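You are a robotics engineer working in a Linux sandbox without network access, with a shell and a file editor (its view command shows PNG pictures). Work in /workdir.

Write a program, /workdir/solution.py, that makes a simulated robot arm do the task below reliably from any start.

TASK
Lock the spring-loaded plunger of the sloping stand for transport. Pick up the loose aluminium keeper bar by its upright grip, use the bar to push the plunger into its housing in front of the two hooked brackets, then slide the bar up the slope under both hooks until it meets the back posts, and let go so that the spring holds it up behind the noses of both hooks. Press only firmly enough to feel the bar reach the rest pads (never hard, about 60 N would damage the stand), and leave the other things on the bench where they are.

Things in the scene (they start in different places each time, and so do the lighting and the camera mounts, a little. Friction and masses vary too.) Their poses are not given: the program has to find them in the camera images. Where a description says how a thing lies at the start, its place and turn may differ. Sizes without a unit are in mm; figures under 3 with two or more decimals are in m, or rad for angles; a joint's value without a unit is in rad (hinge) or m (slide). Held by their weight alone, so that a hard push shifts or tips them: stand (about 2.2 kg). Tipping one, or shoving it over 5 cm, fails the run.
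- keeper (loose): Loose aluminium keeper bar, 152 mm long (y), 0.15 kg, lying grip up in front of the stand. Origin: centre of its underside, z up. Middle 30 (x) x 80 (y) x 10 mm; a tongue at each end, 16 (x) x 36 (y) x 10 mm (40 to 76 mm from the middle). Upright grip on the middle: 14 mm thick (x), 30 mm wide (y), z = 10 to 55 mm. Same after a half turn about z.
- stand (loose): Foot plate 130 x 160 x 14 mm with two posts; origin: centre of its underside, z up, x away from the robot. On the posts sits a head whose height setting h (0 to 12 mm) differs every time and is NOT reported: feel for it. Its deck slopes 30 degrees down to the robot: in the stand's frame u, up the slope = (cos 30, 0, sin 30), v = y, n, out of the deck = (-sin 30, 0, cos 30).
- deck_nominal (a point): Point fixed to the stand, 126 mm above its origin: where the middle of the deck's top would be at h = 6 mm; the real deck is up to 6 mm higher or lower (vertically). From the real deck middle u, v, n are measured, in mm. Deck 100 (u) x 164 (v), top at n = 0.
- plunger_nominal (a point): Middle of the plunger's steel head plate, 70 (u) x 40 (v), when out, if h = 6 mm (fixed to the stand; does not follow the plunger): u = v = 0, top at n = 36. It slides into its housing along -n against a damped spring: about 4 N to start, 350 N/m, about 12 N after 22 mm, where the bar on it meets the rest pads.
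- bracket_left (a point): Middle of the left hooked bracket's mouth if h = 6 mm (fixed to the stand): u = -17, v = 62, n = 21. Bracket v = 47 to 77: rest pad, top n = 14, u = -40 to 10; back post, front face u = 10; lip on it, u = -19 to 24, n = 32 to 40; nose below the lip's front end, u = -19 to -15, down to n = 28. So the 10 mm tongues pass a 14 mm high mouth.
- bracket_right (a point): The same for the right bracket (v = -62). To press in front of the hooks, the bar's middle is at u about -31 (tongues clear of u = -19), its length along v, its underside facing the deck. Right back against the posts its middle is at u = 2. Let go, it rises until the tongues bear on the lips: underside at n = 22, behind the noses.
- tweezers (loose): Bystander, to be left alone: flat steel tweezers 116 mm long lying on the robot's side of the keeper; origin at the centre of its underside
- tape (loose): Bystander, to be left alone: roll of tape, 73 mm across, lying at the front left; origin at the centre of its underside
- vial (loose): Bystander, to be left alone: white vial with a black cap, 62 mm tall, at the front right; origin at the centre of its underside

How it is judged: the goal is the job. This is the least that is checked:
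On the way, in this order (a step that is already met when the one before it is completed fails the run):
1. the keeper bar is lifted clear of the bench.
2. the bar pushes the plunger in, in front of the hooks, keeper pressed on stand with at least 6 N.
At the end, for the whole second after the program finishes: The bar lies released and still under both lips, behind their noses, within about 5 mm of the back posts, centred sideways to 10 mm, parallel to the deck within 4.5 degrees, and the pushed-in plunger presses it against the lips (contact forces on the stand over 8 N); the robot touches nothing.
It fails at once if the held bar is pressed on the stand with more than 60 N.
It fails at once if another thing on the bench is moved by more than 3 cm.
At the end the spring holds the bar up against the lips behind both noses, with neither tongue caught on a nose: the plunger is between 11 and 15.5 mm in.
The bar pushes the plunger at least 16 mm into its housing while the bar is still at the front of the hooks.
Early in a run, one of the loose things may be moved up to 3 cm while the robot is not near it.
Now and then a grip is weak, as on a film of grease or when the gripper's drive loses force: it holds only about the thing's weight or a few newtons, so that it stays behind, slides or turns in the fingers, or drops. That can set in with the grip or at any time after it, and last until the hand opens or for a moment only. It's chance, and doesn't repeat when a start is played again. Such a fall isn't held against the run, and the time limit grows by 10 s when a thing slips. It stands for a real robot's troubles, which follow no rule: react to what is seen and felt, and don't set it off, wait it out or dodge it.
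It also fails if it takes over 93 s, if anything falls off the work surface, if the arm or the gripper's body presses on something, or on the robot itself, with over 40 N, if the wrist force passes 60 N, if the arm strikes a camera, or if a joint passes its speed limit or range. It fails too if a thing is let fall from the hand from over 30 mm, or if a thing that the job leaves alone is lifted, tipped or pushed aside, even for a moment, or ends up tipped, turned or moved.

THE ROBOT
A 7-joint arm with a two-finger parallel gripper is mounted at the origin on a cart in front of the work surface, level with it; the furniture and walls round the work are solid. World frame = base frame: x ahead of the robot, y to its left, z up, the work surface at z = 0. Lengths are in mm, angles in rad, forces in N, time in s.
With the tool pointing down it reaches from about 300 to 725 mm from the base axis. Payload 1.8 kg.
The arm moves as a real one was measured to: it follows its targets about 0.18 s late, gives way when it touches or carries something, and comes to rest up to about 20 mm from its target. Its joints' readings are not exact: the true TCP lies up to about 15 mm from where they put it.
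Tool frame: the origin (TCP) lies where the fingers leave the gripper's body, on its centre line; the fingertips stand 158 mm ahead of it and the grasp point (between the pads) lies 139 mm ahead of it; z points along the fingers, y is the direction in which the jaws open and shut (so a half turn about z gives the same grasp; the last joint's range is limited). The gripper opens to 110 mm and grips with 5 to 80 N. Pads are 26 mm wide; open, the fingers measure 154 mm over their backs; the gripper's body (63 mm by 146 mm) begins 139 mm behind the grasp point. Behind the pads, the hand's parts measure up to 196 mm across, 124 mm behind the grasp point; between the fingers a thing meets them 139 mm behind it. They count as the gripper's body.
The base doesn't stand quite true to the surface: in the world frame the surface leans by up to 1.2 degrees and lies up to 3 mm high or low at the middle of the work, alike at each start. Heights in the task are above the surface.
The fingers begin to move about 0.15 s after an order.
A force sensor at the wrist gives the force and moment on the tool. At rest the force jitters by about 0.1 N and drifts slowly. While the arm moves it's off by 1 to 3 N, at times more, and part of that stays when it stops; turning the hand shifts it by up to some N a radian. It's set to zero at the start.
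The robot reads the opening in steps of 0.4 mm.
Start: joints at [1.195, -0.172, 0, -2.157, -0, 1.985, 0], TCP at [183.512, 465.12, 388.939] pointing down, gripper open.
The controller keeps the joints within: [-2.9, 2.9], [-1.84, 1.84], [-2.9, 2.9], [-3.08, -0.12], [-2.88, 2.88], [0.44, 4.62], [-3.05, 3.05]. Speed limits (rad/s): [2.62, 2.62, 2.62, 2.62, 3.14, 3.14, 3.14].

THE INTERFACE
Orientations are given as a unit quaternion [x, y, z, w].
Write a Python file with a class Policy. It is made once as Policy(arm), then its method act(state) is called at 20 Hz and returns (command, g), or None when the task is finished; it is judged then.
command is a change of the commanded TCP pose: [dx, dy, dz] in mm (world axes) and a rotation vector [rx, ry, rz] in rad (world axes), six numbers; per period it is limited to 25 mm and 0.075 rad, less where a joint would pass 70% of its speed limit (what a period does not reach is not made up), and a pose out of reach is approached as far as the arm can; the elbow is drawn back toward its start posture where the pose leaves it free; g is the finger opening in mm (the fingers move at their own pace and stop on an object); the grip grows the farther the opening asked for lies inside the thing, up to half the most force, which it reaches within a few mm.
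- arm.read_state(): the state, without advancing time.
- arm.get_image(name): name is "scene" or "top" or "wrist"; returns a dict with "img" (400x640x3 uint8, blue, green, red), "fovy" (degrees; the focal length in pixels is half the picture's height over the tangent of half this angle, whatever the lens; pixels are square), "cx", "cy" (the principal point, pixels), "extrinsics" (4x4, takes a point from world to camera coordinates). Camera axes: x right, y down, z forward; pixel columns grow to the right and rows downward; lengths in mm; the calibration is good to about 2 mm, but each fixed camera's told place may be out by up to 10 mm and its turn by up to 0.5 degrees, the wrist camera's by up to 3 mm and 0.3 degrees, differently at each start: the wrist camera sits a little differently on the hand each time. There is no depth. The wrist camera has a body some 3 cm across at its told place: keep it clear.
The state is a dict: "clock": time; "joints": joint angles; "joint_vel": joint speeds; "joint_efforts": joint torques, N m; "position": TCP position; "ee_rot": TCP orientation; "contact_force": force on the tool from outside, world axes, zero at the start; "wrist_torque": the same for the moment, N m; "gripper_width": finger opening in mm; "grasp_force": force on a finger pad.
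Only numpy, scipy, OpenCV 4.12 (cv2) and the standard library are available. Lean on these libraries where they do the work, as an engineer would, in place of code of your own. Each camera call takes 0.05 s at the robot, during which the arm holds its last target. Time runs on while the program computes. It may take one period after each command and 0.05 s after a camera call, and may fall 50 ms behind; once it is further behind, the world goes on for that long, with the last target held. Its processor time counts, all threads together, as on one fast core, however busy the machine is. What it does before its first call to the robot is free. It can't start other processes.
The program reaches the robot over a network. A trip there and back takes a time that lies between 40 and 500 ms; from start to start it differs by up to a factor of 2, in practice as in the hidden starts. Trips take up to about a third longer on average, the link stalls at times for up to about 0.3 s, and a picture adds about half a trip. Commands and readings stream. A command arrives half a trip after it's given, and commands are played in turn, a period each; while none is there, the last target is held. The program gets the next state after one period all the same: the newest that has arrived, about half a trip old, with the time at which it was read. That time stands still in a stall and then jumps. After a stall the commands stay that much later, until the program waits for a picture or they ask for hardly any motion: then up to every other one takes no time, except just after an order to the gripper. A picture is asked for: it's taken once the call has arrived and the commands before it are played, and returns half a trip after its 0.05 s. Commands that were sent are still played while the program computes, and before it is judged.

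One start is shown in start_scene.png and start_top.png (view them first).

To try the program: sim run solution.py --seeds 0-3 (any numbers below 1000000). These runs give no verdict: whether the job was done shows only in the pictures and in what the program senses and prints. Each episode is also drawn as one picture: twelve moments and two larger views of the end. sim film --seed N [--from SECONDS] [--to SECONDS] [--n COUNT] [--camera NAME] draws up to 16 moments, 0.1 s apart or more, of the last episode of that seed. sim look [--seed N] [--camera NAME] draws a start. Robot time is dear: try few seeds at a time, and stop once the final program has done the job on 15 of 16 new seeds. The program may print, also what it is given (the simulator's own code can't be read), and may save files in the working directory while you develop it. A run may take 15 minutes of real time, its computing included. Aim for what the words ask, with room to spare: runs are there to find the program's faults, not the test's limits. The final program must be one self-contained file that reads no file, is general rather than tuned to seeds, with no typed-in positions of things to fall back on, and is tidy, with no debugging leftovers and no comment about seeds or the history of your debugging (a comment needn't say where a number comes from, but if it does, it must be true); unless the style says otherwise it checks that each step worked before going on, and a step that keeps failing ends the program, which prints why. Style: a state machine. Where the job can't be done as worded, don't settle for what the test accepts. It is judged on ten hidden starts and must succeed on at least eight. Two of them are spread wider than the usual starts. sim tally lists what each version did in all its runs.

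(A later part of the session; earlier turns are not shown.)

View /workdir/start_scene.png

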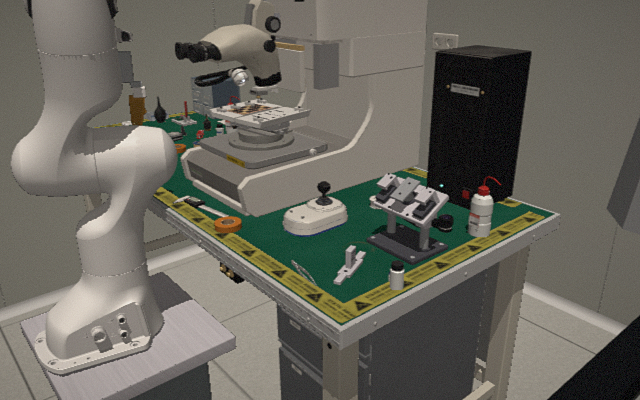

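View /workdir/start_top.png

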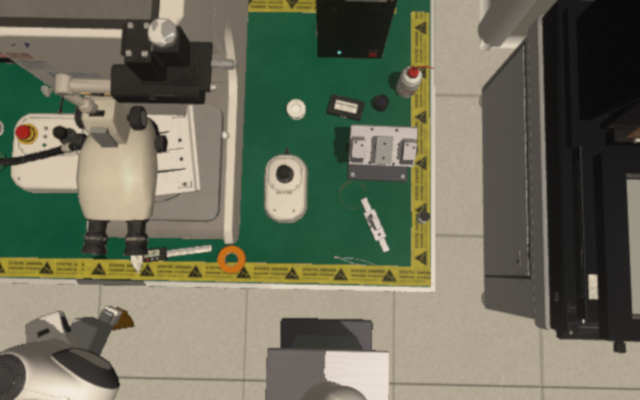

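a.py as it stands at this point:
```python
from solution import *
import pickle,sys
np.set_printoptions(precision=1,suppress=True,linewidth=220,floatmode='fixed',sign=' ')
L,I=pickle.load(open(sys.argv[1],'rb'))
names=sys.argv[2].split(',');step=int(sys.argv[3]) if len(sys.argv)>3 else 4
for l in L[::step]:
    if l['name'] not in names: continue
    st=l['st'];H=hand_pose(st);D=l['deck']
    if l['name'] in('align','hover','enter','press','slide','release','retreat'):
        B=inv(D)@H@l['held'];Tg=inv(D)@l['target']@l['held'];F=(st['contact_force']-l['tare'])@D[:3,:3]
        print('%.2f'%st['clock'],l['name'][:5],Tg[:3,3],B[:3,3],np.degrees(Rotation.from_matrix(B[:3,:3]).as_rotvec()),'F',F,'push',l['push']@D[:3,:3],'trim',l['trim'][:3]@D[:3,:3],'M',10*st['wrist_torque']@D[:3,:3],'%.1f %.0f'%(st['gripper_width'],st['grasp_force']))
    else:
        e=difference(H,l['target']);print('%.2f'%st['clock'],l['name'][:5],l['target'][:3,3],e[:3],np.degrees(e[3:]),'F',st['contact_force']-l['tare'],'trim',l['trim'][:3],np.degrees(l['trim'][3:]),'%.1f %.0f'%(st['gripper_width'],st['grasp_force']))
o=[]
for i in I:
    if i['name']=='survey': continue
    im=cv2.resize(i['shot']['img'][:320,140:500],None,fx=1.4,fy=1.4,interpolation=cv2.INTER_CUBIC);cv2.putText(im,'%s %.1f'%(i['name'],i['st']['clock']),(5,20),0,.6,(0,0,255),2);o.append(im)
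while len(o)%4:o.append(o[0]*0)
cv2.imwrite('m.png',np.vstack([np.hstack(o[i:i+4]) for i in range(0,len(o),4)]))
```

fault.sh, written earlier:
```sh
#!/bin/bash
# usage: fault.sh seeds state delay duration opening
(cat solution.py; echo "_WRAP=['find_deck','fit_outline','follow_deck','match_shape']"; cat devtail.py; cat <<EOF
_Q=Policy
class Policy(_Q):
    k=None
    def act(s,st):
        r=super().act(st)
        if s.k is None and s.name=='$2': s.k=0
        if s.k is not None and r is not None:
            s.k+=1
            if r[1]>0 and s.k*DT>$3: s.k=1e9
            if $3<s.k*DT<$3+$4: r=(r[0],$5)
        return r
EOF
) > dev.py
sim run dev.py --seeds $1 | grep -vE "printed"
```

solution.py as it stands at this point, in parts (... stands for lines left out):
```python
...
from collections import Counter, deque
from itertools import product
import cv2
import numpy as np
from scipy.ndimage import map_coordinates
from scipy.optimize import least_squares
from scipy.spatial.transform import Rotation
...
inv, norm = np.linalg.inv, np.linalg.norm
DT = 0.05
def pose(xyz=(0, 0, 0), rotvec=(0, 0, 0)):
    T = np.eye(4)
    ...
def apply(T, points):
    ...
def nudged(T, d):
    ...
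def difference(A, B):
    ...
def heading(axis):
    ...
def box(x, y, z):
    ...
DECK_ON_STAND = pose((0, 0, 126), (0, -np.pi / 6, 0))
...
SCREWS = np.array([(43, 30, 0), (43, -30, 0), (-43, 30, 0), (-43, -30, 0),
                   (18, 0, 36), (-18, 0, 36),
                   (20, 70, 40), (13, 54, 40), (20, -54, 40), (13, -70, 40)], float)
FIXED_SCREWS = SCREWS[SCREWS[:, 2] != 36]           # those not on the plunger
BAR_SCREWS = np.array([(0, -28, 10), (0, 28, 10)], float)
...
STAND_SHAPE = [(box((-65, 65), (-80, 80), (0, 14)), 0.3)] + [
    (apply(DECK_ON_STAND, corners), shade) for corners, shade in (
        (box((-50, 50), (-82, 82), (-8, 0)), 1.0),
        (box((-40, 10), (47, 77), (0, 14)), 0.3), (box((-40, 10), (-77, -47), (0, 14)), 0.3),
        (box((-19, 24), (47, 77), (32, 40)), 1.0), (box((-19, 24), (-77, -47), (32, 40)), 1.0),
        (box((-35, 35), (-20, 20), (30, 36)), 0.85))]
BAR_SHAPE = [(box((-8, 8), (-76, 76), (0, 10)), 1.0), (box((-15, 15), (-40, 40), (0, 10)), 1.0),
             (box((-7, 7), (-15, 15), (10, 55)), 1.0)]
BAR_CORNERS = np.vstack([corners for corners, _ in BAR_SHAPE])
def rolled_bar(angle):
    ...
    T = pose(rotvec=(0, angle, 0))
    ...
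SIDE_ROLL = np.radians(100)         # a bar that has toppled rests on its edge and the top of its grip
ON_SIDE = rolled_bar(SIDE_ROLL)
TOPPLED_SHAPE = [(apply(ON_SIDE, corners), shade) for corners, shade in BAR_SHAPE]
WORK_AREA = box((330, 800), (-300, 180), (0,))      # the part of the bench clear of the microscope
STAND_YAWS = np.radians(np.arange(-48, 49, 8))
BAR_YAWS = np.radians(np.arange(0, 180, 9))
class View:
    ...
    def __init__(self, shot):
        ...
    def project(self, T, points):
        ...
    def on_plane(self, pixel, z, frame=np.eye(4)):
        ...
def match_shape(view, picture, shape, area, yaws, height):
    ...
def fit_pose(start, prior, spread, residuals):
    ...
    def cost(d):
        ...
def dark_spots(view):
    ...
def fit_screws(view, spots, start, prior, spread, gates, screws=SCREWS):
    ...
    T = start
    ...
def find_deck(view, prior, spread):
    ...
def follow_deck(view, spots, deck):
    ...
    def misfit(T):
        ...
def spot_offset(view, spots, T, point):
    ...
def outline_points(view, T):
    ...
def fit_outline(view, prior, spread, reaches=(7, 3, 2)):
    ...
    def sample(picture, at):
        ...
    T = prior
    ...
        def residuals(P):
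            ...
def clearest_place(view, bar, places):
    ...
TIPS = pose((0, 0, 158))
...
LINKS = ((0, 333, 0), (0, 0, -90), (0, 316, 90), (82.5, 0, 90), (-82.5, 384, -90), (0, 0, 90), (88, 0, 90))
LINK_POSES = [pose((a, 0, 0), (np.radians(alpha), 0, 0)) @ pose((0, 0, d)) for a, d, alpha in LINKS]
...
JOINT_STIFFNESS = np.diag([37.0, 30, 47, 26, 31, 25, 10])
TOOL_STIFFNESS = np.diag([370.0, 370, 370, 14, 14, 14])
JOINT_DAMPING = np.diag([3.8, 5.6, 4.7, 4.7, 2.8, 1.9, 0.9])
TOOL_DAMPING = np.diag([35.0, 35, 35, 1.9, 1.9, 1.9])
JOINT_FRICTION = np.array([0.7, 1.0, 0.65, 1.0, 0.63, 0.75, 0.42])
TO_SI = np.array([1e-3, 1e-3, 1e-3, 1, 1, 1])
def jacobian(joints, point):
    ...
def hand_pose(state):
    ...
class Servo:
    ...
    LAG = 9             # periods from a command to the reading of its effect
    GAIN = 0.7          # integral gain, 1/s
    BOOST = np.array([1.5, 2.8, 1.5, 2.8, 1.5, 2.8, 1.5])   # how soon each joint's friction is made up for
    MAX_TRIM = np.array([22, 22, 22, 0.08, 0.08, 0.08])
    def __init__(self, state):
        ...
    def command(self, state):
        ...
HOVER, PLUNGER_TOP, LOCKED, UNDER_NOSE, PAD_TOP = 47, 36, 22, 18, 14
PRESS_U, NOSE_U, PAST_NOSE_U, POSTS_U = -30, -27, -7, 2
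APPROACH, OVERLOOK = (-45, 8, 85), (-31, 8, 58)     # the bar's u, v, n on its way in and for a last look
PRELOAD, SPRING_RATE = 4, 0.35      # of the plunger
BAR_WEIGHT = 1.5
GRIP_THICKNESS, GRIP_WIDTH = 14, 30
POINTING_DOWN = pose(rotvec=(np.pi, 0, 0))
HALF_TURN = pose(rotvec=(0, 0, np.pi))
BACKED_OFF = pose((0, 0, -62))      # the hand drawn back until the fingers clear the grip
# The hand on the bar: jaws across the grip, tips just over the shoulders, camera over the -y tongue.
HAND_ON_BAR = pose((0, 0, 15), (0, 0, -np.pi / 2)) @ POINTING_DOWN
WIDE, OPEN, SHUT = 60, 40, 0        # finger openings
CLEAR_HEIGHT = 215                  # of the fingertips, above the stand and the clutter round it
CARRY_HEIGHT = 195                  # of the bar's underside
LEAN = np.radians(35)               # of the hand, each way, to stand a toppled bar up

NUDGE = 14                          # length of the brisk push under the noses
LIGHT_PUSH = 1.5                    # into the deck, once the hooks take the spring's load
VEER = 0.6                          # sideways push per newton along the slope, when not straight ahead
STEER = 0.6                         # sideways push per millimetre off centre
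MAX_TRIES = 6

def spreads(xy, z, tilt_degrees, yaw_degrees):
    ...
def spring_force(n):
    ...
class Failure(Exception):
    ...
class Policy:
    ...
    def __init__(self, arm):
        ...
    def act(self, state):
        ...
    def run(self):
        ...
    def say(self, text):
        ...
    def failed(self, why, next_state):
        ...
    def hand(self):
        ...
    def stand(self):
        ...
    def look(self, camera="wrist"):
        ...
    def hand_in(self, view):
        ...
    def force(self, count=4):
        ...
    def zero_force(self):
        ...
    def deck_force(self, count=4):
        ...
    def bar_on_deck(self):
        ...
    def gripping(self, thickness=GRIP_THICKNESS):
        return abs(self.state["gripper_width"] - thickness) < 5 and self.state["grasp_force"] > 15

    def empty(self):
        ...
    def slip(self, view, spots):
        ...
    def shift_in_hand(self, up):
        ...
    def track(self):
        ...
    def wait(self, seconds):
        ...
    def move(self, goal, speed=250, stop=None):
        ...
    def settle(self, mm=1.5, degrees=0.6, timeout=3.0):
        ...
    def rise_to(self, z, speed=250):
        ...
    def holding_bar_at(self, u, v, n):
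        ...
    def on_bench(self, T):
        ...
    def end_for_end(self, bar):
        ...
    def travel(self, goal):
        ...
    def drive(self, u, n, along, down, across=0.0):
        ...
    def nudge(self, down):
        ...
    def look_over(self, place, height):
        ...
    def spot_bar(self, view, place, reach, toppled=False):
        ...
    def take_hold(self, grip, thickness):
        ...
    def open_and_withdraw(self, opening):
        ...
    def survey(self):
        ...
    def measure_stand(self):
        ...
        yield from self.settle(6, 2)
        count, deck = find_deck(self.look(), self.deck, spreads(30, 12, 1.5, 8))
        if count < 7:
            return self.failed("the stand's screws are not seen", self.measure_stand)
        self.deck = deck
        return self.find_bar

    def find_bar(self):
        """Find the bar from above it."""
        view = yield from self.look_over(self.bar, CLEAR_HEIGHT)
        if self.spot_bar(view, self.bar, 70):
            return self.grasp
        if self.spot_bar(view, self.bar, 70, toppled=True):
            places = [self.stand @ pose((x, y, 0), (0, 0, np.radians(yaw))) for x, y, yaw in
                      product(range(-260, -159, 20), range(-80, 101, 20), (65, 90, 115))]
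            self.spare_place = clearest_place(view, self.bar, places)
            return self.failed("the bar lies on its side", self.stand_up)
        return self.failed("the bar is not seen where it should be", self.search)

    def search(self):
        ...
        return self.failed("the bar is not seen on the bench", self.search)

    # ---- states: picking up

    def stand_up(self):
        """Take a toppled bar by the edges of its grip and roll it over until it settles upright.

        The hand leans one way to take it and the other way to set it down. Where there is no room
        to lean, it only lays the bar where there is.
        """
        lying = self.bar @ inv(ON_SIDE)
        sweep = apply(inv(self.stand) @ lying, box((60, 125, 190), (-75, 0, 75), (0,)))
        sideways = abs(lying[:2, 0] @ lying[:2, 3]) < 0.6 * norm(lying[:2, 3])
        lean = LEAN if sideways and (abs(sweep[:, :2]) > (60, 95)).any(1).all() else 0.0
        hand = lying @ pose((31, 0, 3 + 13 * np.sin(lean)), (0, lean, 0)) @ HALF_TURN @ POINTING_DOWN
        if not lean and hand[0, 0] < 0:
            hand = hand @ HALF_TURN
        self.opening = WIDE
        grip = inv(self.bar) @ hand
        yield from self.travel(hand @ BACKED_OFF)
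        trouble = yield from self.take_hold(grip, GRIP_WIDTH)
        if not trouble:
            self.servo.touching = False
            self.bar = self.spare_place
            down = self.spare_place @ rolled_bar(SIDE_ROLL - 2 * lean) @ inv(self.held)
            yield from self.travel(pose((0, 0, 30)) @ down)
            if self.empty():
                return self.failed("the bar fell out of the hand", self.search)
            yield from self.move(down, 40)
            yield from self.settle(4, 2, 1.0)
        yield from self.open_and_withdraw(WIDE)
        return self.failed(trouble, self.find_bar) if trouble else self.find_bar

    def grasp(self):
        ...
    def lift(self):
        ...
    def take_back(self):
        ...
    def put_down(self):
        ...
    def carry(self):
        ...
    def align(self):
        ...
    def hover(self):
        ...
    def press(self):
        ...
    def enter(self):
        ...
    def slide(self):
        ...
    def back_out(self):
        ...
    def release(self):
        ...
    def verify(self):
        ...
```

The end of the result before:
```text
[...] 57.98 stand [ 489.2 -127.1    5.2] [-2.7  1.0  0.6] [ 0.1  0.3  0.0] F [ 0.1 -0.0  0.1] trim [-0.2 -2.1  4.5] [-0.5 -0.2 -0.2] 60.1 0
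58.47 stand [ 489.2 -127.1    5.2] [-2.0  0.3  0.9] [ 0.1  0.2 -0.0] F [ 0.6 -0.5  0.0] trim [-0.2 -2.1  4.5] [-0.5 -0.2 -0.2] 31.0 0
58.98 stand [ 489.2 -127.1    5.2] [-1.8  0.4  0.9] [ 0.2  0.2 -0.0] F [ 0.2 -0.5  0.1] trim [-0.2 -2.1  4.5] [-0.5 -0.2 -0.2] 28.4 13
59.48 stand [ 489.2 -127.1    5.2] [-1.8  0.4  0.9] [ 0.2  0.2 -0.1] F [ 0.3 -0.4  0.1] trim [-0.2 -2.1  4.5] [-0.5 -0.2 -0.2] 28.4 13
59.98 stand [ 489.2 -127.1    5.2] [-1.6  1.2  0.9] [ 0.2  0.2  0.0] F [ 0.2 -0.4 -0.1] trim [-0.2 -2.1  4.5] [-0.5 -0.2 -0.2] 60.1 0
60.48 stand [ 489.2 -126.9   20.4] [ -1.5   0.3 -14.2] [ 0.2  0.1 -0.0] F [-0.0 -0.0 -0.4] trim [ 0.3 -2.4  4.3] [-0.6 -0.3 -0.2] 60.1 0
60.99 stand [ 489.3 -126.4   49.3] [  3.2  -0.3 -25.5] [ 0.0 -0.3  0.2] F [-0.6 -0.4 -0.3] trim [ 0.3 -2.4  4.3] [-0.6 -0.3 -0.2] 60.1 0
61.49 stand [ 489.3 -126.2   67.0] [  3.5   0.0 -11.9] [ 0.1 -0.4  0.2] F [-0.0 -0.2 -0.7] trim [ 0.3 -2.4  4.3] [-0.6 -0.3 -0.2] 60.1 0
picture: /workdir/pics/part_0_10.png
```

```bash
cd /workdir; python3 - <<'E'
s=open('solution.py').read()
def rep(a,b):
    global s
    assert s.count(a)>=1,a
    s=s.replace(a,b)
def cut(a,b,new):
    global s
    i=s.index(a);j=s.index(b,i);s=s[:i]+new+s[j:]
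cut('''        The hand leans one way''','''        self.opening = WIDE
        grip''','''        The hand leans a little toward the grip to take it, unless the stand is there, and far over
        to the right, the only side with room for the wrist, to set it down.
        """
        lying = self.bar @ inv(ON_SIDE)
        sweep = apply(inv(self.stand) @ lying, box((60, 110), (-75, 0, 75), (0,)))
        lean = LEAN if (abs(sweep[:, :2]) > (55, 90)).any(1).all() else 0.0
        hand = lying @ pose((33, 0, 0.5 + 13 * np.sin(lean)), (0, lean, 0)) @ POINTING_DOWN
        if abs(heading(hand[:, 0])) > np.radians(130):
            hand = hand @ HALF_TURN
''')
rep("rolled_bar(SIDE_ROLL - 2 * lean)","rolled_bar(SET_DOWN_ROLL)")
rep("LEAN = np.radians(35)               # of the hand, each way, to stand a toppled bar up\n","LEAN = np.radians(13)               # of the hand, to take a toppled bar\nSET_DOWN_ROLL = np.radians(33)      # let go at this roll, the bar settles upright\n")
cut("            places = [self.stand","            self.spare_place = cl",'''            places = [pose((self.stand[0, 3] - back, y, self.stand[2, 3]), (0, 0, np.radians(yaw)))
                      for back, y, yaw in product(range(160, 261, 20), range(-110, 11, 20), (70, 90, 110))]
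''')
rep("self.spare_place = clearest_place(view, self.bar, places)","self.spare_place = clearest_place(view, self.bar, places)\n            self.spare_place[2, 3] = (self.bar @ inv(ON_SIDE))[2, 3]")
rep('self.state["grasp_force"] > 15','self.state["grasp_force"] > 9')
rep("self.spare_place[2, 3] = (self.bar @ inv(ON_SIDE))[2, 3]\n            ","")
rep('''            self.bar = self.spare_place
''','''            self.spare_place[2, 3] = (self.bar @ inv(ON_SIDE))[2, 3]
            self.bar = self.spare_place
''')
rep("y, self.stand[2, 3]), (0","y, 0), (0")
open('solution.py','w').write(s)
E
grep -n -A12 "def find_bar" solution.py; ./fault.sh 12 carry 1.2 0.4 30 | awk '/fell/{p=1} p||/seed|peaks/' | grep -v match_sh;  ./fault.sh 10 carry 2.3 0.4 30 | awk '/fell/{p=1} p||/seed|peaks/'| grep -v match_sh
```

```text
697:    def find_bar(self):
698-        """Find the bar from above it."""
699-        view = yield from self.look_over(self.bar, CLEAR_HEIGHT)
700-        if self.spot_bar(view, self.bar, 70):
701-            return self.grasp
702-        if self.spot_bar(view, self.bar, 70, toppled=True):
703-            places = [pose((self.stand[0, 3] - back, y, 0), (0, 0, np.radians(yaw)))
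704-                      for back, y, yaw in product(range(160, 261, 20), range(-110, 11, 20), (70, 90, 110))]
705-            self.spare_place = clearest_place(view, self.bar, places)
706-            return self.failed("the bar lies on its side", self.stand_up)
707-        return self.failed("the bar is not seen where it should be", self.search)
708-
709-    def search(self):
seed 12: ran (92.61 s, 2.73 s of it while the program computed)
  peaks (forces smoothed over 0.04 s; joint_speed as a share of its limit): {'wrist_N': 12.41, 'joint_speed': 0.34}
     20.6 s  the bar fell out of the hand
     20.6 s  search
          fit_outline [  0.95 107.  ] [579.61  -6.85  18.18] [-179.04   79.71 -116.66] 0.05s
     23.8 s  find_bar
          fit_outline [ 0.42 36.  ] [570.62   6.19 -37.82] [-0.19  0.22 62.76] 0.06s
          fit_outline [  0.98 120.  ] [581.24  -5.02  20.73] [-178.52   79.59 -115.92] 0.04s
     26.2 s  the bar lies on its side
     26.2 s  stand_up
          fit_outline [ 0.86 89.  ] [579.27  -0.65  18.71] [-178.55   79.36 -115.9 ] 0.06s
     39.7 s  the fingers met something on the way down
     39.7 s  find_bar
          fit_outline [ 0.42 37.  ] [589.69  -4.52 -49.19] [-0.14  0.33 62.61] 0.05s
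          fit_outline [  1. 123.] [581.39  -4.7   20.79] [-178.4    79.4  -115.71] 0.04s
     45.8 s  the bar lies on its side
     45.8 s  stand_up
          fit_outline [ 0.86 90.  ] [579.3   -0.76  18.58] [-178.46   79.18 -115.66] 0.07s
     59.3 s  the fingers met something on the way down
     59.3 s  find_bar
          fit_outline [ 0.4 35. ] [590.41  -4.92 -56.02] [-0.15  0.34 62.42] 0.07s
          fit_outline [  0.99 122.  ] [581.4   -4.63  21.15] [-178.42   79.48 -115.78] 0.04s
     65.2 s  the bar lies on its side
     65.2 s  stand_up
          fit_outline [ 0.86 90.  ] [579.41  -0.55  19.09] [-178.54   79.18 -115.72] 0.06s
     79.0 s  the fingers met something on the way down
     79.0 s  find_bar
          fit_outline [ 0.37 33.  ] [588.13  -3.51 -34.51] [-0.14  0.38 62.59] 0.04s
          fit_outline [  0.98 121.  ] [581.4   -4.65  21.62] [-178.45   79.48 -115.8 ] 0.04s
     84.8 s  the bar lies on its side
     84.8 s  stand_up
          fit_outline [ 0.86 90.  ] [579.39  -0.55  18.94] [-178.51   79.23 -115.76] 0.06s
    min grasp [ 0.   20.03 15.12] width 6.426 29.862000000000002
    d/r2339203.pkl
seed 12 drawn, picture: /workdir/pics/film_25_12.png
1 run
seed 10: ran (92.63 s, 2.03 s of it while the program computed)
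  peaks (forces smoothed over 0.04 s; joint_speed as a share of its limit): {'wrist_N': 25.16, 'joint_speed': 0.47}
     20.1 s  the bar fell out of the hand
     20.1 s  search
          fit_outline [  0.99 103.  ] [ 485.3  -103.8    22.38] [178.2   79.68 -15.89] 0.03s
     23.6 s  find_bar
          fit_outline [ 0.37 32.  ] [ 479.77 -112.79  -60.28] [ -0.42  -0.28 -13.51] 0.06s
          fit_outline [  1. 123.] [ 488.55 -106.4    20.41] [176.73  79.63 -17.2 ] 0.04s
     26.9 s  the bar lies on its side
     26.9 s  stand_up
          fit_outline [  1. 201.] [484.1  -95.58  16.58] [176.79  79.54 -16.58] 0.07s
     45.3 s  find_bar
          fit_outline [ 0.33 31.  ] [ 507.62 -109.82  -47.67] [  0.04   0.57 102.58] 0.06s
          fit_outline [  0.98 126.  ] [ 498.7 -100.8   18.8] [179.1   80.35 101.06] 0.04s
     51.2 s  the bar lies on its side
     51.2 s  stand_up
          fit_outline [  1. 111.] [503.19 -97.35  17.49] [179.1   80.41 101.19] 0.08s
     73.5 s  find_bar
          fit_outline [  0.95 104.  ] [490.46 -46.98   5.81] [  0.04   0.31 107.12] 0.05s
     77.8 s  grasp
          fit_outline [  0.99 158.  ] [491.36 -42.56   1.81] [ -0.05   0.32 107.53] 0.06s
     86.4 s  lift
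          fit_outline [  0.97 103.  ] [495.91 -40.68  26.77] [ -1.24   0.08 107.77] 0.07s
          fit_outline [  0.96 104.  ] [495.93 -40.79  26.57] [ -0.61   0.73 107.74] 0.07s
     87.7 s  carry
    min grasp [ 0.   19.52 17.01] width 1.512 29.862000000000002
    d/r2357641.pkl
seed 10 drawn, picture: /workdir/pics/film_26_10.png
1 run
```

```bash
cd /workdir; python3 a.py d/r2339203.pkl stand_up 10 | cut -c1-150 | awk '$1>30 && $1<39'; cp m.png m3.png; python3 a.py d/r2357641.pkl stand_up 10 | cut -c1-170 ; sim film --seed 10 --from 33 --to 46 --n 12;  sim film --seed 12 --from 32 --to 38 --n 4 --camera wrist
```

```text
30.07 stand [ 602.8   37.1   67.7] [-2.9  1.0  1.4] [ 1.2  0.5 -0.5] F [-1.1 -1.2 -1.0] trim [-1.2  1.0  4.2] [ 0.2 -0.1 -0.5] 60.1 0
30.63 stand [ 602.8   37.1   67.7] [ 1.0  2.5 -2.2] [ 0.8 -0.0 -0.2] F [-1.5 -1.4  0.0] trim [-0.6  0.3  6.0] [-0.1 -0.2 -0.4] 60.1 0
31.13 stand [ 602.8   37.1   67.7] [ 2.6  2.4  0.6] [ 0.4 -0.3 -0.0] F [-1.3 -1.0  0.2] trim [-1.3 -0.7  6.1] [-0.3 -0.2 -0.3] 60.1 0
31.64 stand [ 602.8   37.1   67.7] [ 3.0  0.9  1.3] [ 0.2 -0.4 -0.1] F [-1.3 -1.3  0.3] trim [-2.3 -1.3  5.7] [-0.4 -0.0 -0.3] 60.1 0
32.58 stand [ 602.2   36.5   63.5] [ 2.5 -0.2  4.9] [-0.1 -0.3 -0.1] F [ 0.2  0.1  0.0] trim [-3.2 -1.2  5.4] [-0.4  0.1 -0.3] 60.1 0
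33.12 stand [ 599.6   33.8   43.8] [ 2.1 -0.4 22.3] [-0.2 -0.0 -0.3] F [ 0.5  0.2  0.2] trim [-3.3 -1.1  5.3] [-0.4  0.1 -0.3] 60.1 0
33.61 stand [ 596.4   30.5   20.0] [ 0.1 -0.4 29.2] [-0.2  0.2 -0.2] F [ 0.0  0.2 -0.8] trim [-3.3 -1.1  5.3] [-0.4  0.1 -0.3] 60.1 0
34.12 stand [ 594.5   28.6    5.8] [-1.7 -1.5 17.9] [-0.0  0.3 -0.1] F [ 0.9  0.2  0.7] trim [-3.3 -1.1  5.3] [-0.4  0.1 -0.3] 60.1 1
34.61 stand [ 594.4   28.5    5.3] [-3.3 -6.7  5.8] [-0.1  0.4 -0.3] F [ 0.5 -2.2  1.7] trim [-2.1  0.8  3.2] [-0.4 -0.0 -0.2] 60.1 1
35.11 stand [ 594.4   28.5    5.3] [-3.3 -6.5  5.3] [-0.2  0.3 -0.2] F [ 0.7 -3.8  2.6] trim [-1.0  3.1  1.3] [-0.3 -0.1 -0.1] 60.1 2
35.61 stand [ 594.4   28.5    5.3] [-3.2 -6.3  5.3] [-0.3  0.3 -0.1] F [ 0.6 -4.4  3.6] trim [ 0.2  5.3 -0.6] [-0.2 -0.2 -0.1] 60.1 3
36.12 stand [ 594.4   28.5    5.3] [-3.1 -6.2  5.2] [-0.4  0.3 -0.1] F [ 0.0 -5.1  4.8] trim [ 1.3  7.5 -2.4] [-0.1 -0.4 -0.0] 60.1 3
36.61 stand [ 594.4   28.5    5.3] [-3.0 -6.1  5.2] [-0.4  0.3 -0.0] F [-0.4 -5.6  6.1] trim [ 2.4  9.7 -4.2] [ 0.0 -0.5 -0.0] 60.1 4
37.12 stand [ 594.4   28.5    5.3] [-2.9 -6.1  5.1] [-0.4  0.3 -0.0] F [-0.9 -6.0  6.8] trim [ 3.4 11.8 -6.0] [ 0.2 -0.6 -0.0] 60.1 4
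37.61 stand [ 594.4   28.5    5.3] [-2.5 -6.4  4.1] [-0.5  0.4 -0.0] F [-1.2 -6.9  7.3] trim [ 4.4 14.0 -7.6] [ 0.3 -0.7  0.0] 60.1 5
38.12 stand [ 594.4   28.5    5.3] [-2.4 -6.3  4.0] [-0.5  0.4 -0.0] F [-1.6 -7.5  8.4] trim [ 5.2 16.2 -9.0] [ 0.5 -0.8  0.0] 60.1 5
38.62 stand [ 596.0   31.7   20.0] [ -3.9  -9.5 -11.0] [-0.5  0.3  0.0] F [-1.7 -8.2  8.5] trim [  5.9  18.0 -10.1] [ 0.7 -0.9  0.0] 60.1 5
27.70 stand [485.9 -68.2 246.0] [ 7.4  4.0  6.6] [  1.7   1.3 -14.0] F [ 0.3 -0.4  0.0] trim [-0.3  2.1  3.5] [ 0.4 -0.6 -0.0] 48.8 0
28.19 stand [467.6 -79.4 232.8] [ 20.0   9.3  13.2] [  4.1   2.2 -29.1] F [-0.3  0.1  0.9] trim [-0.3  2.1  3.5] [ 0.4 -0.6 -0.0] 60.1 0
28.70 stand [449.8 -90.3 220.0] [ 20.9   7.6  13.1] [  4.0   2.0 -28.2] F [ 0.1  1.3 -0.8] trim [-0.3  2.1  3.5] [ 0.4 -0.6 -0.0] 60.1 0
29.20 stand [442.8 -94.5 214.1] [ 7.3  0.6  6.5] [ 1.6  0.5 -9.9] F [-1.3  1.2 -0.2] trim [-0.3  2.1  3.5] [ 0.4 -0.6 -0.0] 60.1 0
29.69 stand [442.8 -94.5 141.2] [-0.3 -0.6 72.0] [ 0.3 -0.6  0.2] F [-1.3  1.7  0.6] trim [-0.3  2.1  3.5] [ 0.4 -0.6 -0.0] 60.1 0
30.21 stand [442.8 -94.5  68.3] [ 0.6 -0.7 64.4] [ 0.1 -0.9  0.0] F [-0.1  1.2 -1.2] trim [-0.3  2.1  3.5] [ 0.4 -0.6 -0.0] 60.1 0
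30.70 stand [442.8 -94.5  67.4] [-3.9 -0.7 -8.4] [ 0.0  0.1  0.1] F [-1.2  1.6 -1.8] trim [ 0.1  2.3  4.3] [ 0.4 -0.6 -0.0] 60.1 0
31.19 stand [442.8 -94.5  67.4] [ 2.7  3.6  1.3] [ 0.1 -0.7  0.1] F [-0.6  1.7 -0.3] trim [ 0.1  1.6  5.5] [ 0.4 -0.5 -0.1] 60.1 0
31.69 stand [442.8 -94.5  67.4] [ 1.1 -1.5  2.8] [-0.1 -0.6 -0.4] F [-0.9  1.6 -0.3] trim [-0.6  1.3  4.5] [ 0.4 -0.2 -0.0] 60.1 0
32.65 stand [443.8 -93.8  60.4] [-0.1  1.6  8.5] [ 0.2 -0.3 -0.1] F [-0.1  0.2  0.0] trim [-0.9  0.7  3.9] [ 0.3 -0.1  0.0] 60.1 0
33.16 stand [446.9 -91.7  39.0] [-4.1 -1.4 21.7] [-0.0  0.1 -0.2] F [-0.7 -0.1  0.4] trim [-1.0  0.7  3.9] [ 0.3 -0.1  0.0] 60.1 0
33.65 stand [450.3 -89.3  15.7] [-4.2  0.1 23.2] [-0.1  0.1  0.2] F [ 0.3 -0.1  0.5] trim [-1.0  0.7  3.9] [ 0.3 -0.1  0.0] 60.1 0
34.14 stand [452.1 -88.1   3.4] [-5.0 -0.2 11.7] [ 0.0  0.3  0.3] F [ 0.0 -0.1  0.6] trim [-0.8  0.6  3.8] [ 0.3 -0.1 -0.0] 60.1 0
34.66 stand [452.1 -88.1   3.2] [-2.5  0.1  0.2] [ 0.1  0.3  0.4] F [-1.0  0.2  2.4] trim [ 0.2  0.5  3.6] [ 0.3 -0.2 -0.2] 60.1 1
35.14 stand [452.1 -88.1   3.2] [-2.3  0.0  0.3] [ 0.1  0.2  0.4] F [-1.3 -0.0  1.9] trim [ 0.2  0.5  3.6] [ 0.3 -0.2 -0.2] 60.1 1
35.64 stand [452.1 -88.1   3.2] [-0.9 -0.1  1.0] [ 0.1  0.0  0.3] F [-0.4 -0.0  0.6] trim [ 0.2  0.5  3.6] [ 0.3 -0.2 -0.2] 27.6 40
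36.15 stand [452.1 -88.1  25.3] [ -0.9  -0.1 -21.0] [ 0.1  0.0  0.3] F [-0.3 -0.0  0.6] trim [ 0.3  0.5  3.5] [ 0.3 -0.2 -0.2] 27.6 40
36.65 stand [452.1 -88.1 140.5] [  -0.9    1.2 -120.6] [ 0.3  0.1 -0.2] F [ 1.1 -1.0 -2.1] trim [ 0.3  0.5  3.5] [ 0.3 -0.2 -0.2] 27.6 40
37.16 stand [452.1 -88.1 215.0] [  0.5  -4.9 -77.9] [-0.2  0.1 -0.6] F [-0.7 -0.8 -0.8] trim [ 0.3  0.5  3.5] [ 0.3 -0.2 -0.2] 27.6 40
37.66 stand [456.3 -84.3 215.0] [ 0.0 -8.5 11.1] [ -8.6 -10.1   8.3] F [ 0.1 -0.1  0.1] trim [ 0.3  0.5  3.5] [ 0.3 -0.2 -0.2] 27.6 40
38.15 stand [465.2 -76.4 215.0] [-12.6  -6.4   1.4] [-18.0 -20.3  18.9] F [-0.5 -0.8  0.2] trim [ 0.3  0.5  3.5] [ 0.3 -0.2 -0.2] 27.6 40
38.66 stand [473.3 -69.1 215.0] [-13.5  -6.5   3.4] [-17.0 -19.2  17.2] F [ 0.3  0.6 -0.6] trim [ 0.3  0.5  3.5] [ 0.3 -0.2 -0.2] 27.6 40
39.13 stand [475.5 -67.2 208.0] [-3.5 -4.1  2.8] [-5.3 -5.9  4.6] F [ 0.9 -0.7 -1.0] trim [ 0.3  0.5  3.5] [ 0.3 -0.2 -0.2] 27.6 40
39.65 stand [475.5 -67.2 125.2] [ 1.5 -1.7 78.7] [ 0.2 -0.2 -0.2] F [ 0.5  0.0 -0.0] trim [ 0.3  0.5  3.5] [ 0.3 -0.2 -0.2] 27.6 40
40.15 stand [475.5 -67.2  64.7] [ 0.4 -0.2 62.4] [-0.7 -0.2 -0.1] F [ 0.9 -0.5 -0.4] trim [ 0.3  0.5  3.5] [ 0.3 -0.2 -0.2] 27.6 40
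40.66 stand [475.5 -67.2  52.6] [-2.6  2.9 14.9] [ 0.6 -0.7  0.5] F [-0.4  0.6  1.2] trim [ 0.7  0.2  3.3] [ 0.3 -0.2 -0.3] 27.6 40
41.14 stand [475.5 -67.2  36.1] [-2.0  1.8 30.3] [ 0.7 -1.2  0.8] F [-3.0 -0.1  8.7] trim [ 0.7  0.2  3.3] [ 0.3 -0.2 -0.3] 27.6 40
41.65 stand [475.5 -67.2  34.7] [-1.7  2.1 31.3] [ 1.2 -1.6  1.0] F [-4.9  0.1 15.1] trim [ 1.3 -0.4  1.0] [-0.1  0.3 -0.6] 27.6 40
42.14 stand [475.5 -67.2  34.7] [-2.6  0.5 30.4] [ 0.8 -1.6  1.4] F [-4.7  0.4 16.2] trim [ 2.0 -0.9 -1.6] [-0.4  0.8 -1.0] 27.6 40
42.66 stand [475.5 -67.2  34.7] [-2.3  1.5 31.4] [ 0.9 -1.2  1.0] F [-7.0  1.2 18.0] trim [ 2.9 -1.2 -4.2] [-0.7  1.3 -1.4] 27.6 40
43.15 stand [475.5 -67.2  34.7] [-2.6  1.4 31.6] [ 0.7 -0.8  0.9] F [-6.4  1.1 19.7] trim [ 3.7 -1.8 -6.7] [-1.0  1.6 -1.7] 27.6 40
43.66 stand [475.5 -67.2  34.7] [-2.9  1.0 31.2] [ 0.7 -0.8  1.0] F [-7.4  1.2 21.9] trim [ 4.8 -2.1 -9.3] [-1.2  1.9 -2.1] 60.1 0
44.16 stand [479.0 -76.8  42.1] [-6.2 11.4 24.4] [ 0.8 -0.6  0.8] F [-8.1  1.6 23.8] trim [  5.6  -2.6 -11.6] [-1.5  2.2 -2.4] 60.1 0
44.65 stand [486.9 -98.7  59.0] [-5.7 24.5  5.4] [-0.2 -0.0 -0.1] F [-3.1  2.5 14.5] trim [  5.6  -2.6 -11.6] [-1.5  2.2 -2.4] 60.1 0
45.16 stand [ 492.3 -113.8   70.7] [ -3.1   9.5 -29.2] [-1.6  2.1 -2.0] F [-1.0 -0.5  0.2] trim [  5.6  -2.6 -11.6] [-1.5  2.2 -2.4] 60.1 0
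52.17 stand [ 454.4 -106.1  228.1] [-7.7  3.4 -0.4] [-0.1  0.5 12.7] F [-1.0  0.1  0.6] trim [-0.6 -2.7 -0.6] [-1.0  0.1 -0.1] 60.1 0
52.70 stand [ 472.7 -115.7  223.4] [-16.7  11.2   0.2] [-0.1  0.5 26.8] F [-0.9  1.0 -0.4] trim [-0.6 -2.7 -0.6] [-1.0  0.1 -0.1] 60.1 0
53.20 stand [ 492.4 -126.0  218.3] [-18.7  11.5   0.9] [-0.0  0.3 29.5] F [-0.6  0.5 -0.1] trim [-0.6 -2.7 -0.6] [-1.0  0.1 -0.1] 60.1 0
53.70 stand [ 504.5 -132.4  215.2] [-11.9   6.3  -1.2] [-0.4  0.6 17.4] F [ 0.0 -0.4 -1.9] trim [-0.6 -2.7 -0.6] [-1.0  0.1 -0.1] 60.1 0
54.18 stand [ 505.4 -132.8  181.8] [-0.8 -0.7 28.7] [-0.8  0.7  0.1] F [ 1.8 -0.9  0.2] trim [-0.6 -2.7 -0.6] [-1.0  0.1 -0.1] 60.1 0
54.69 stand [ 505.4 -132.8   90.3] [-0.2 -4.2 80.4] [-1.5  0.4  0.2] F [ 1.8 -1.0  0.9] trim [-0.6 -2.7 -0.6] [-1.0  0.1 -0.1] 60.1 0
55.19 stand [ 505.4 -132.8   65.0] [-1.9 -3.7 11.3] [-1.4  0.5  0.2] F [ 0.4 -2.4 -0.2] trim [-0.6 -2.7 -0.6] [-1.0  0.1 -0.1] 60.1 0
55.69 stand [ 505.4 -132.8   65.0] [-0.9 -5.1 -8.2] [-1.3  0.5  0.0] F [ 0.5 -0.5 -0.3] trim [ 0.2 -1.4  1.7] [-0.6 -0.1 -0.2] 60.1 0
56.18 stand [ 505.4 -132.8   65.0] [ 2.1 -5.6 -2.1] [-1.2 -0.1 -0.2] F [ 1.2 -1.0  0.6] trim [-0.3  0.7  3.0] [-0.2 -0.1 -0.1] 60.1 0
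56.70 stand [ 505.4 -132.8   65.0] [ 2.0 -3.7 -0.7] [-0.8 -0.2 -0.1] F [ 1.1 -1.1  0.1] trim [-1.1  2.2  3.4] [ 0.2 -0.1 -0.0] 60.1 0
57.64 stand [ 505.5 -132.7   63.0] [ 1.0 -1.7  1.8] [-0.4 -0.1 -0.1] F [ 0.1  0.0  0.1] trim [-1.7  3.1  3.6] [ 0.3 -0.0 -0.0] 60.1 0
58.09 stand [ 506.8 -131.9   45.6] [-2.6 -1.1 17.3] [-0.3  0.2  0.0] F [ 0.5  0.0  0.5] trim [-1.9  3.4  3.6] [ 0.4 -0.0  0.0] 60.1 0
58.63 stand [ 508.7 -130.7   21.2] [-4.5  1.9 21.7] [-0.1  0.4  0.4] F [-0.4  0.3 -0.5] trim [-1.9  3.4  3.6] [ 0.4 -0.0  0.0] 60.1 0
59.14 stand [ 510.0 -129.8    3.7] [-4.0  2.4 13.6] [ 0.0  0.4  0.4] F [ 0.2  0.1 -0.4] trim [-1.9  3.4  3.6] [ 0.4 -0.0  0.0] 60.1 0
59.62 stand [ 510.2 -129.7    1.7] [-3.3  2.8  0.6] [ 0.1  0.4  0.4] F [ 0.3  0.4 -0.0] trim [-1.0  2.6  3.8] [ 0.4 -0.1 -0.1] 60.1 0
60.13 stand [ 510.2 -129.7    1.7] [-3.7 -0.5 -0.1] [ 0.0  0.4  0.1] F [-0.0 -0.1  0.3] trim [ 0.3  2.3  3.9] [ 0.4 -0.3 -0.2] 60.1 0
60.64 stand [ 510.2 -129.7    1.7] [-2.0  1.1  0.3] [ 0.0  0.3  0.3] F [ 0.1  0.3  0.1] trim [ 0.8  2.4  3.9] [ 0.4 -0.4 -0.2] 60.1 0
61.12 stand [ 510.2 -129.7    1.7] [-1.9 -0.1  0.4] [-0.0  0.2  0.2] F [ 0.2  0.5 -0.1] trim [ 0.8  2.4  3.9] [ 0.4 -0.4 -0.2] 27.6 40
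61.64 stand [ 510.2 -129.7    5.3] [-1.9 -0.1 -3.2] [-0.1  0.2  0.2] F [ 0.1  0.1 -0.0] trim [ 0.9  2.4  3.9] [ 0.4 -0.4 -0.2] 27.6 40
62.14 stand [ 510.2 -129.7   96.1] [  1.1  -0.6 -88.7] [-0.1 -0.0  0.1] F [ 0.3 -0.1 -2.9] trim [ 1.0  2.4  3.9] [ 0.4 -0.4 -0.2] 27.6 40
62.63 stand [ 510.2 -129.7  201.4] [   4.7   -3.4 -101.2] [-0.3  0.1 -0.2] F [ 0.8  1.3 -1.2] trim [ 1.0  2.4  3.9] [ 0.4 -0.4 -0.2] 27.6 40
63.13 stand [ 509.2 -126.7  215.0] [ 4.4 -6.3 -1.6] [-0.6 -0.4 -5.9] F [-0.7 -0.2 -0.6] trim [ 1.0  2.4  3.9] [ 0.4 -0.4 -0.2] 27.6 40
63.63 stand [ 504.5 -111.8  215.0] [  4.8 -15.1   2.4] [ -0.5  -0.2 -24.3] F [ 0.4  0.6 -1.4] trim [ 1.0  2.4  3.9] [ 0.4 -0.4 -0.2] 27.6 40
64.13 stand [498.5 -92.9 215.0] [  9.2 -20.3   1.5] [ -0.2  -0.3 -32.5] F [-0.3  1.3 -0.9] trim [ 1.0  2.4  3.9] [ 0.4 -0.4 -0.2] 27.6 40
64.64 stand [494.1 -79.0 215.0] [  7.6 -14.2   2.0] [ -0.0  -0.3 -23.2] F [-2.2  0.8 -1.5] trim [ 1.0  2.4  3.9] [ 0.4 -0.4 -0.2] 27.6 40
65.14 stand [492.9 -75.2 215.0] [ 4.7 -3.1  2.2] [-2.0  0.8 -4.7] F [-2.5  1.0 -1.5] trim [ 1.0  2.4  3.9] [ 0.4 -0.4 -0.2] 27.6 40
65.62 stand [489.5 -64.5 215.0] [ 6.9 -9.1  1.3] [-11.7   6.3 -15.3] F [-2.3  0.5 -1.8] trim [ 1.0  2.4  3.9] [ 0.4 -0.4 -0.2] 27.6 40
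66.14 stand [484.5 -48.7 215.0] [  8.4 -16.8   2.8] [-17.7   8.4 -23.3] F [-2.3  1.3 -1.1] trim [ 1.0  2.4  3.9] [ 0.4 -0.4 -0.2] 27.6 40
66.64 stand [479.6 -33.4 215.0] [-3.8 -6.1  6.3] [-17.4   9.7 -22.9] F [-2.5  0.5 -0.5] trim [ 1.0  2.4  3.9] [ 0.4 -0.4 -0.2] 27.6 40
67.14 stand [476.8 -24.5 215.0] [-1.8 -4.7  1.7] [ -9.8   5.7 -12.9] F [-3.0 -0.7 -1.0] trim [ 1.0  2.4  3.9] [ 0.4 -0.4 -0.2] 27.6 40
67.62 stand [476.6 -23.9 181.4] [  6.7   9.4  33.5] [ 1.4  0.3 -0.9] F [-2.5  0.5 -1.0] trim [ 1.0  2.4  3.9] [ 0.4 -0.4 -0.2] 27.6 40
68.14 stand [476.6 -23.9  88.8] [  0.6   2.3  89.2] [ 0.2  0.1 -0.1] F [-3.2  0.1 -0.1] trim [ 1.0  2.4  3.9] [ 0.4 -0.4 -0.2] 27.6 40
68.63 stand [476.6 -23.9  60.6] [-5.4  6.6 27.5] [ 1.3 -0.3  0.4] F [-12.3   1.5  11.1] trim [ 1.0  2.4  3.9] [ 0.4 -0.4 -0.2] 27.6 40
69.13 stand [476.6 -23.9  42.2] [-5.3  3.2 20.8] [ 1.1 -0.8  0.7] F [-4.2 -0.2 -1.4] trim [ 1.8  2.1  3.1] [ 0.2 -0.3 -0.3] 27.6 40
69.64 stand [476.6 -23.9  33.2] [-7.6  2.3 17.0] [ 1.2 -0.8  1.3] F [-8.2  0.1  5.4] trim [ 2.5  1.8  2.3] [ 0.1 -0.2 -0.4] 27.6 40
70.13 stand [476.6 -23.9  33.2] [-4.4  2.1 12.0] [ 1.1 -0.4  0.3] F [-6.9 -0.4  4.2] trim [ 4.8  1.2 -0.2] [-0.4  0.0 -0.8] 27.6 40
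70.64 stand [476.6 -23.9  33.2] [-2.5  0.6  3.1] [-0.0  0.4 -0.0] F [-5.6 -0.6 -0.5] trim [ 5.6  0.6 -2.6] [-0.6  0.0 -0.8] 27.6 40
71.13 stand [476.6 -23.9  33.2] [-2.1  2.4 -2.6] [ 0.4  0.2  0.1] F [-5.4  0.1 -0.8] trim [ 6.6  0.0 -1.8] [-0.6 -0.1 -0.8] 27.6 40
71.63 stand [476.6 -23.9  33.2] [-0.5  0.5 -0.3] [ 0.6  0.1 -0.3] F [-6.2 -0.6  1.0] trim [ 6.8 -0.6 -1.5] [-0.9 -0.1 -0.7] 52.5 0
72.13 stand [477.5 -26.3  34.3] [-2.2  1.0 -3.9] [-0.2  0.3  0.1] F [-6.3 -0.7 -0.8] trim [ 7.4 -0.3 -0.9] [-0.9 -0.2 -0.7] 60.1 0
72.64 stand [484.9 -46.9  43.5] [ -6.3  19.1 -12.1] [-0.3  0.3 -0.4] F [-6.4  0.2 -0.6] trim [ 7.4 -0.1 -0.5] [-0.9 -0.2 -0.7] 60.1 0
73.13 stand [493.4 -70.6  54.2] [ -5.8  18.5 -11.5] [-0.5  0.3 -0.5] F [-5.8 -0.7  0.9] trim [ 7.4 -0.1 -0.5] [-0.9 -0.2 -0.7] 60.1 0
picture: /workdir/pics/part_1_10.png
picture: /workdir/pics/part_2_12.png
```

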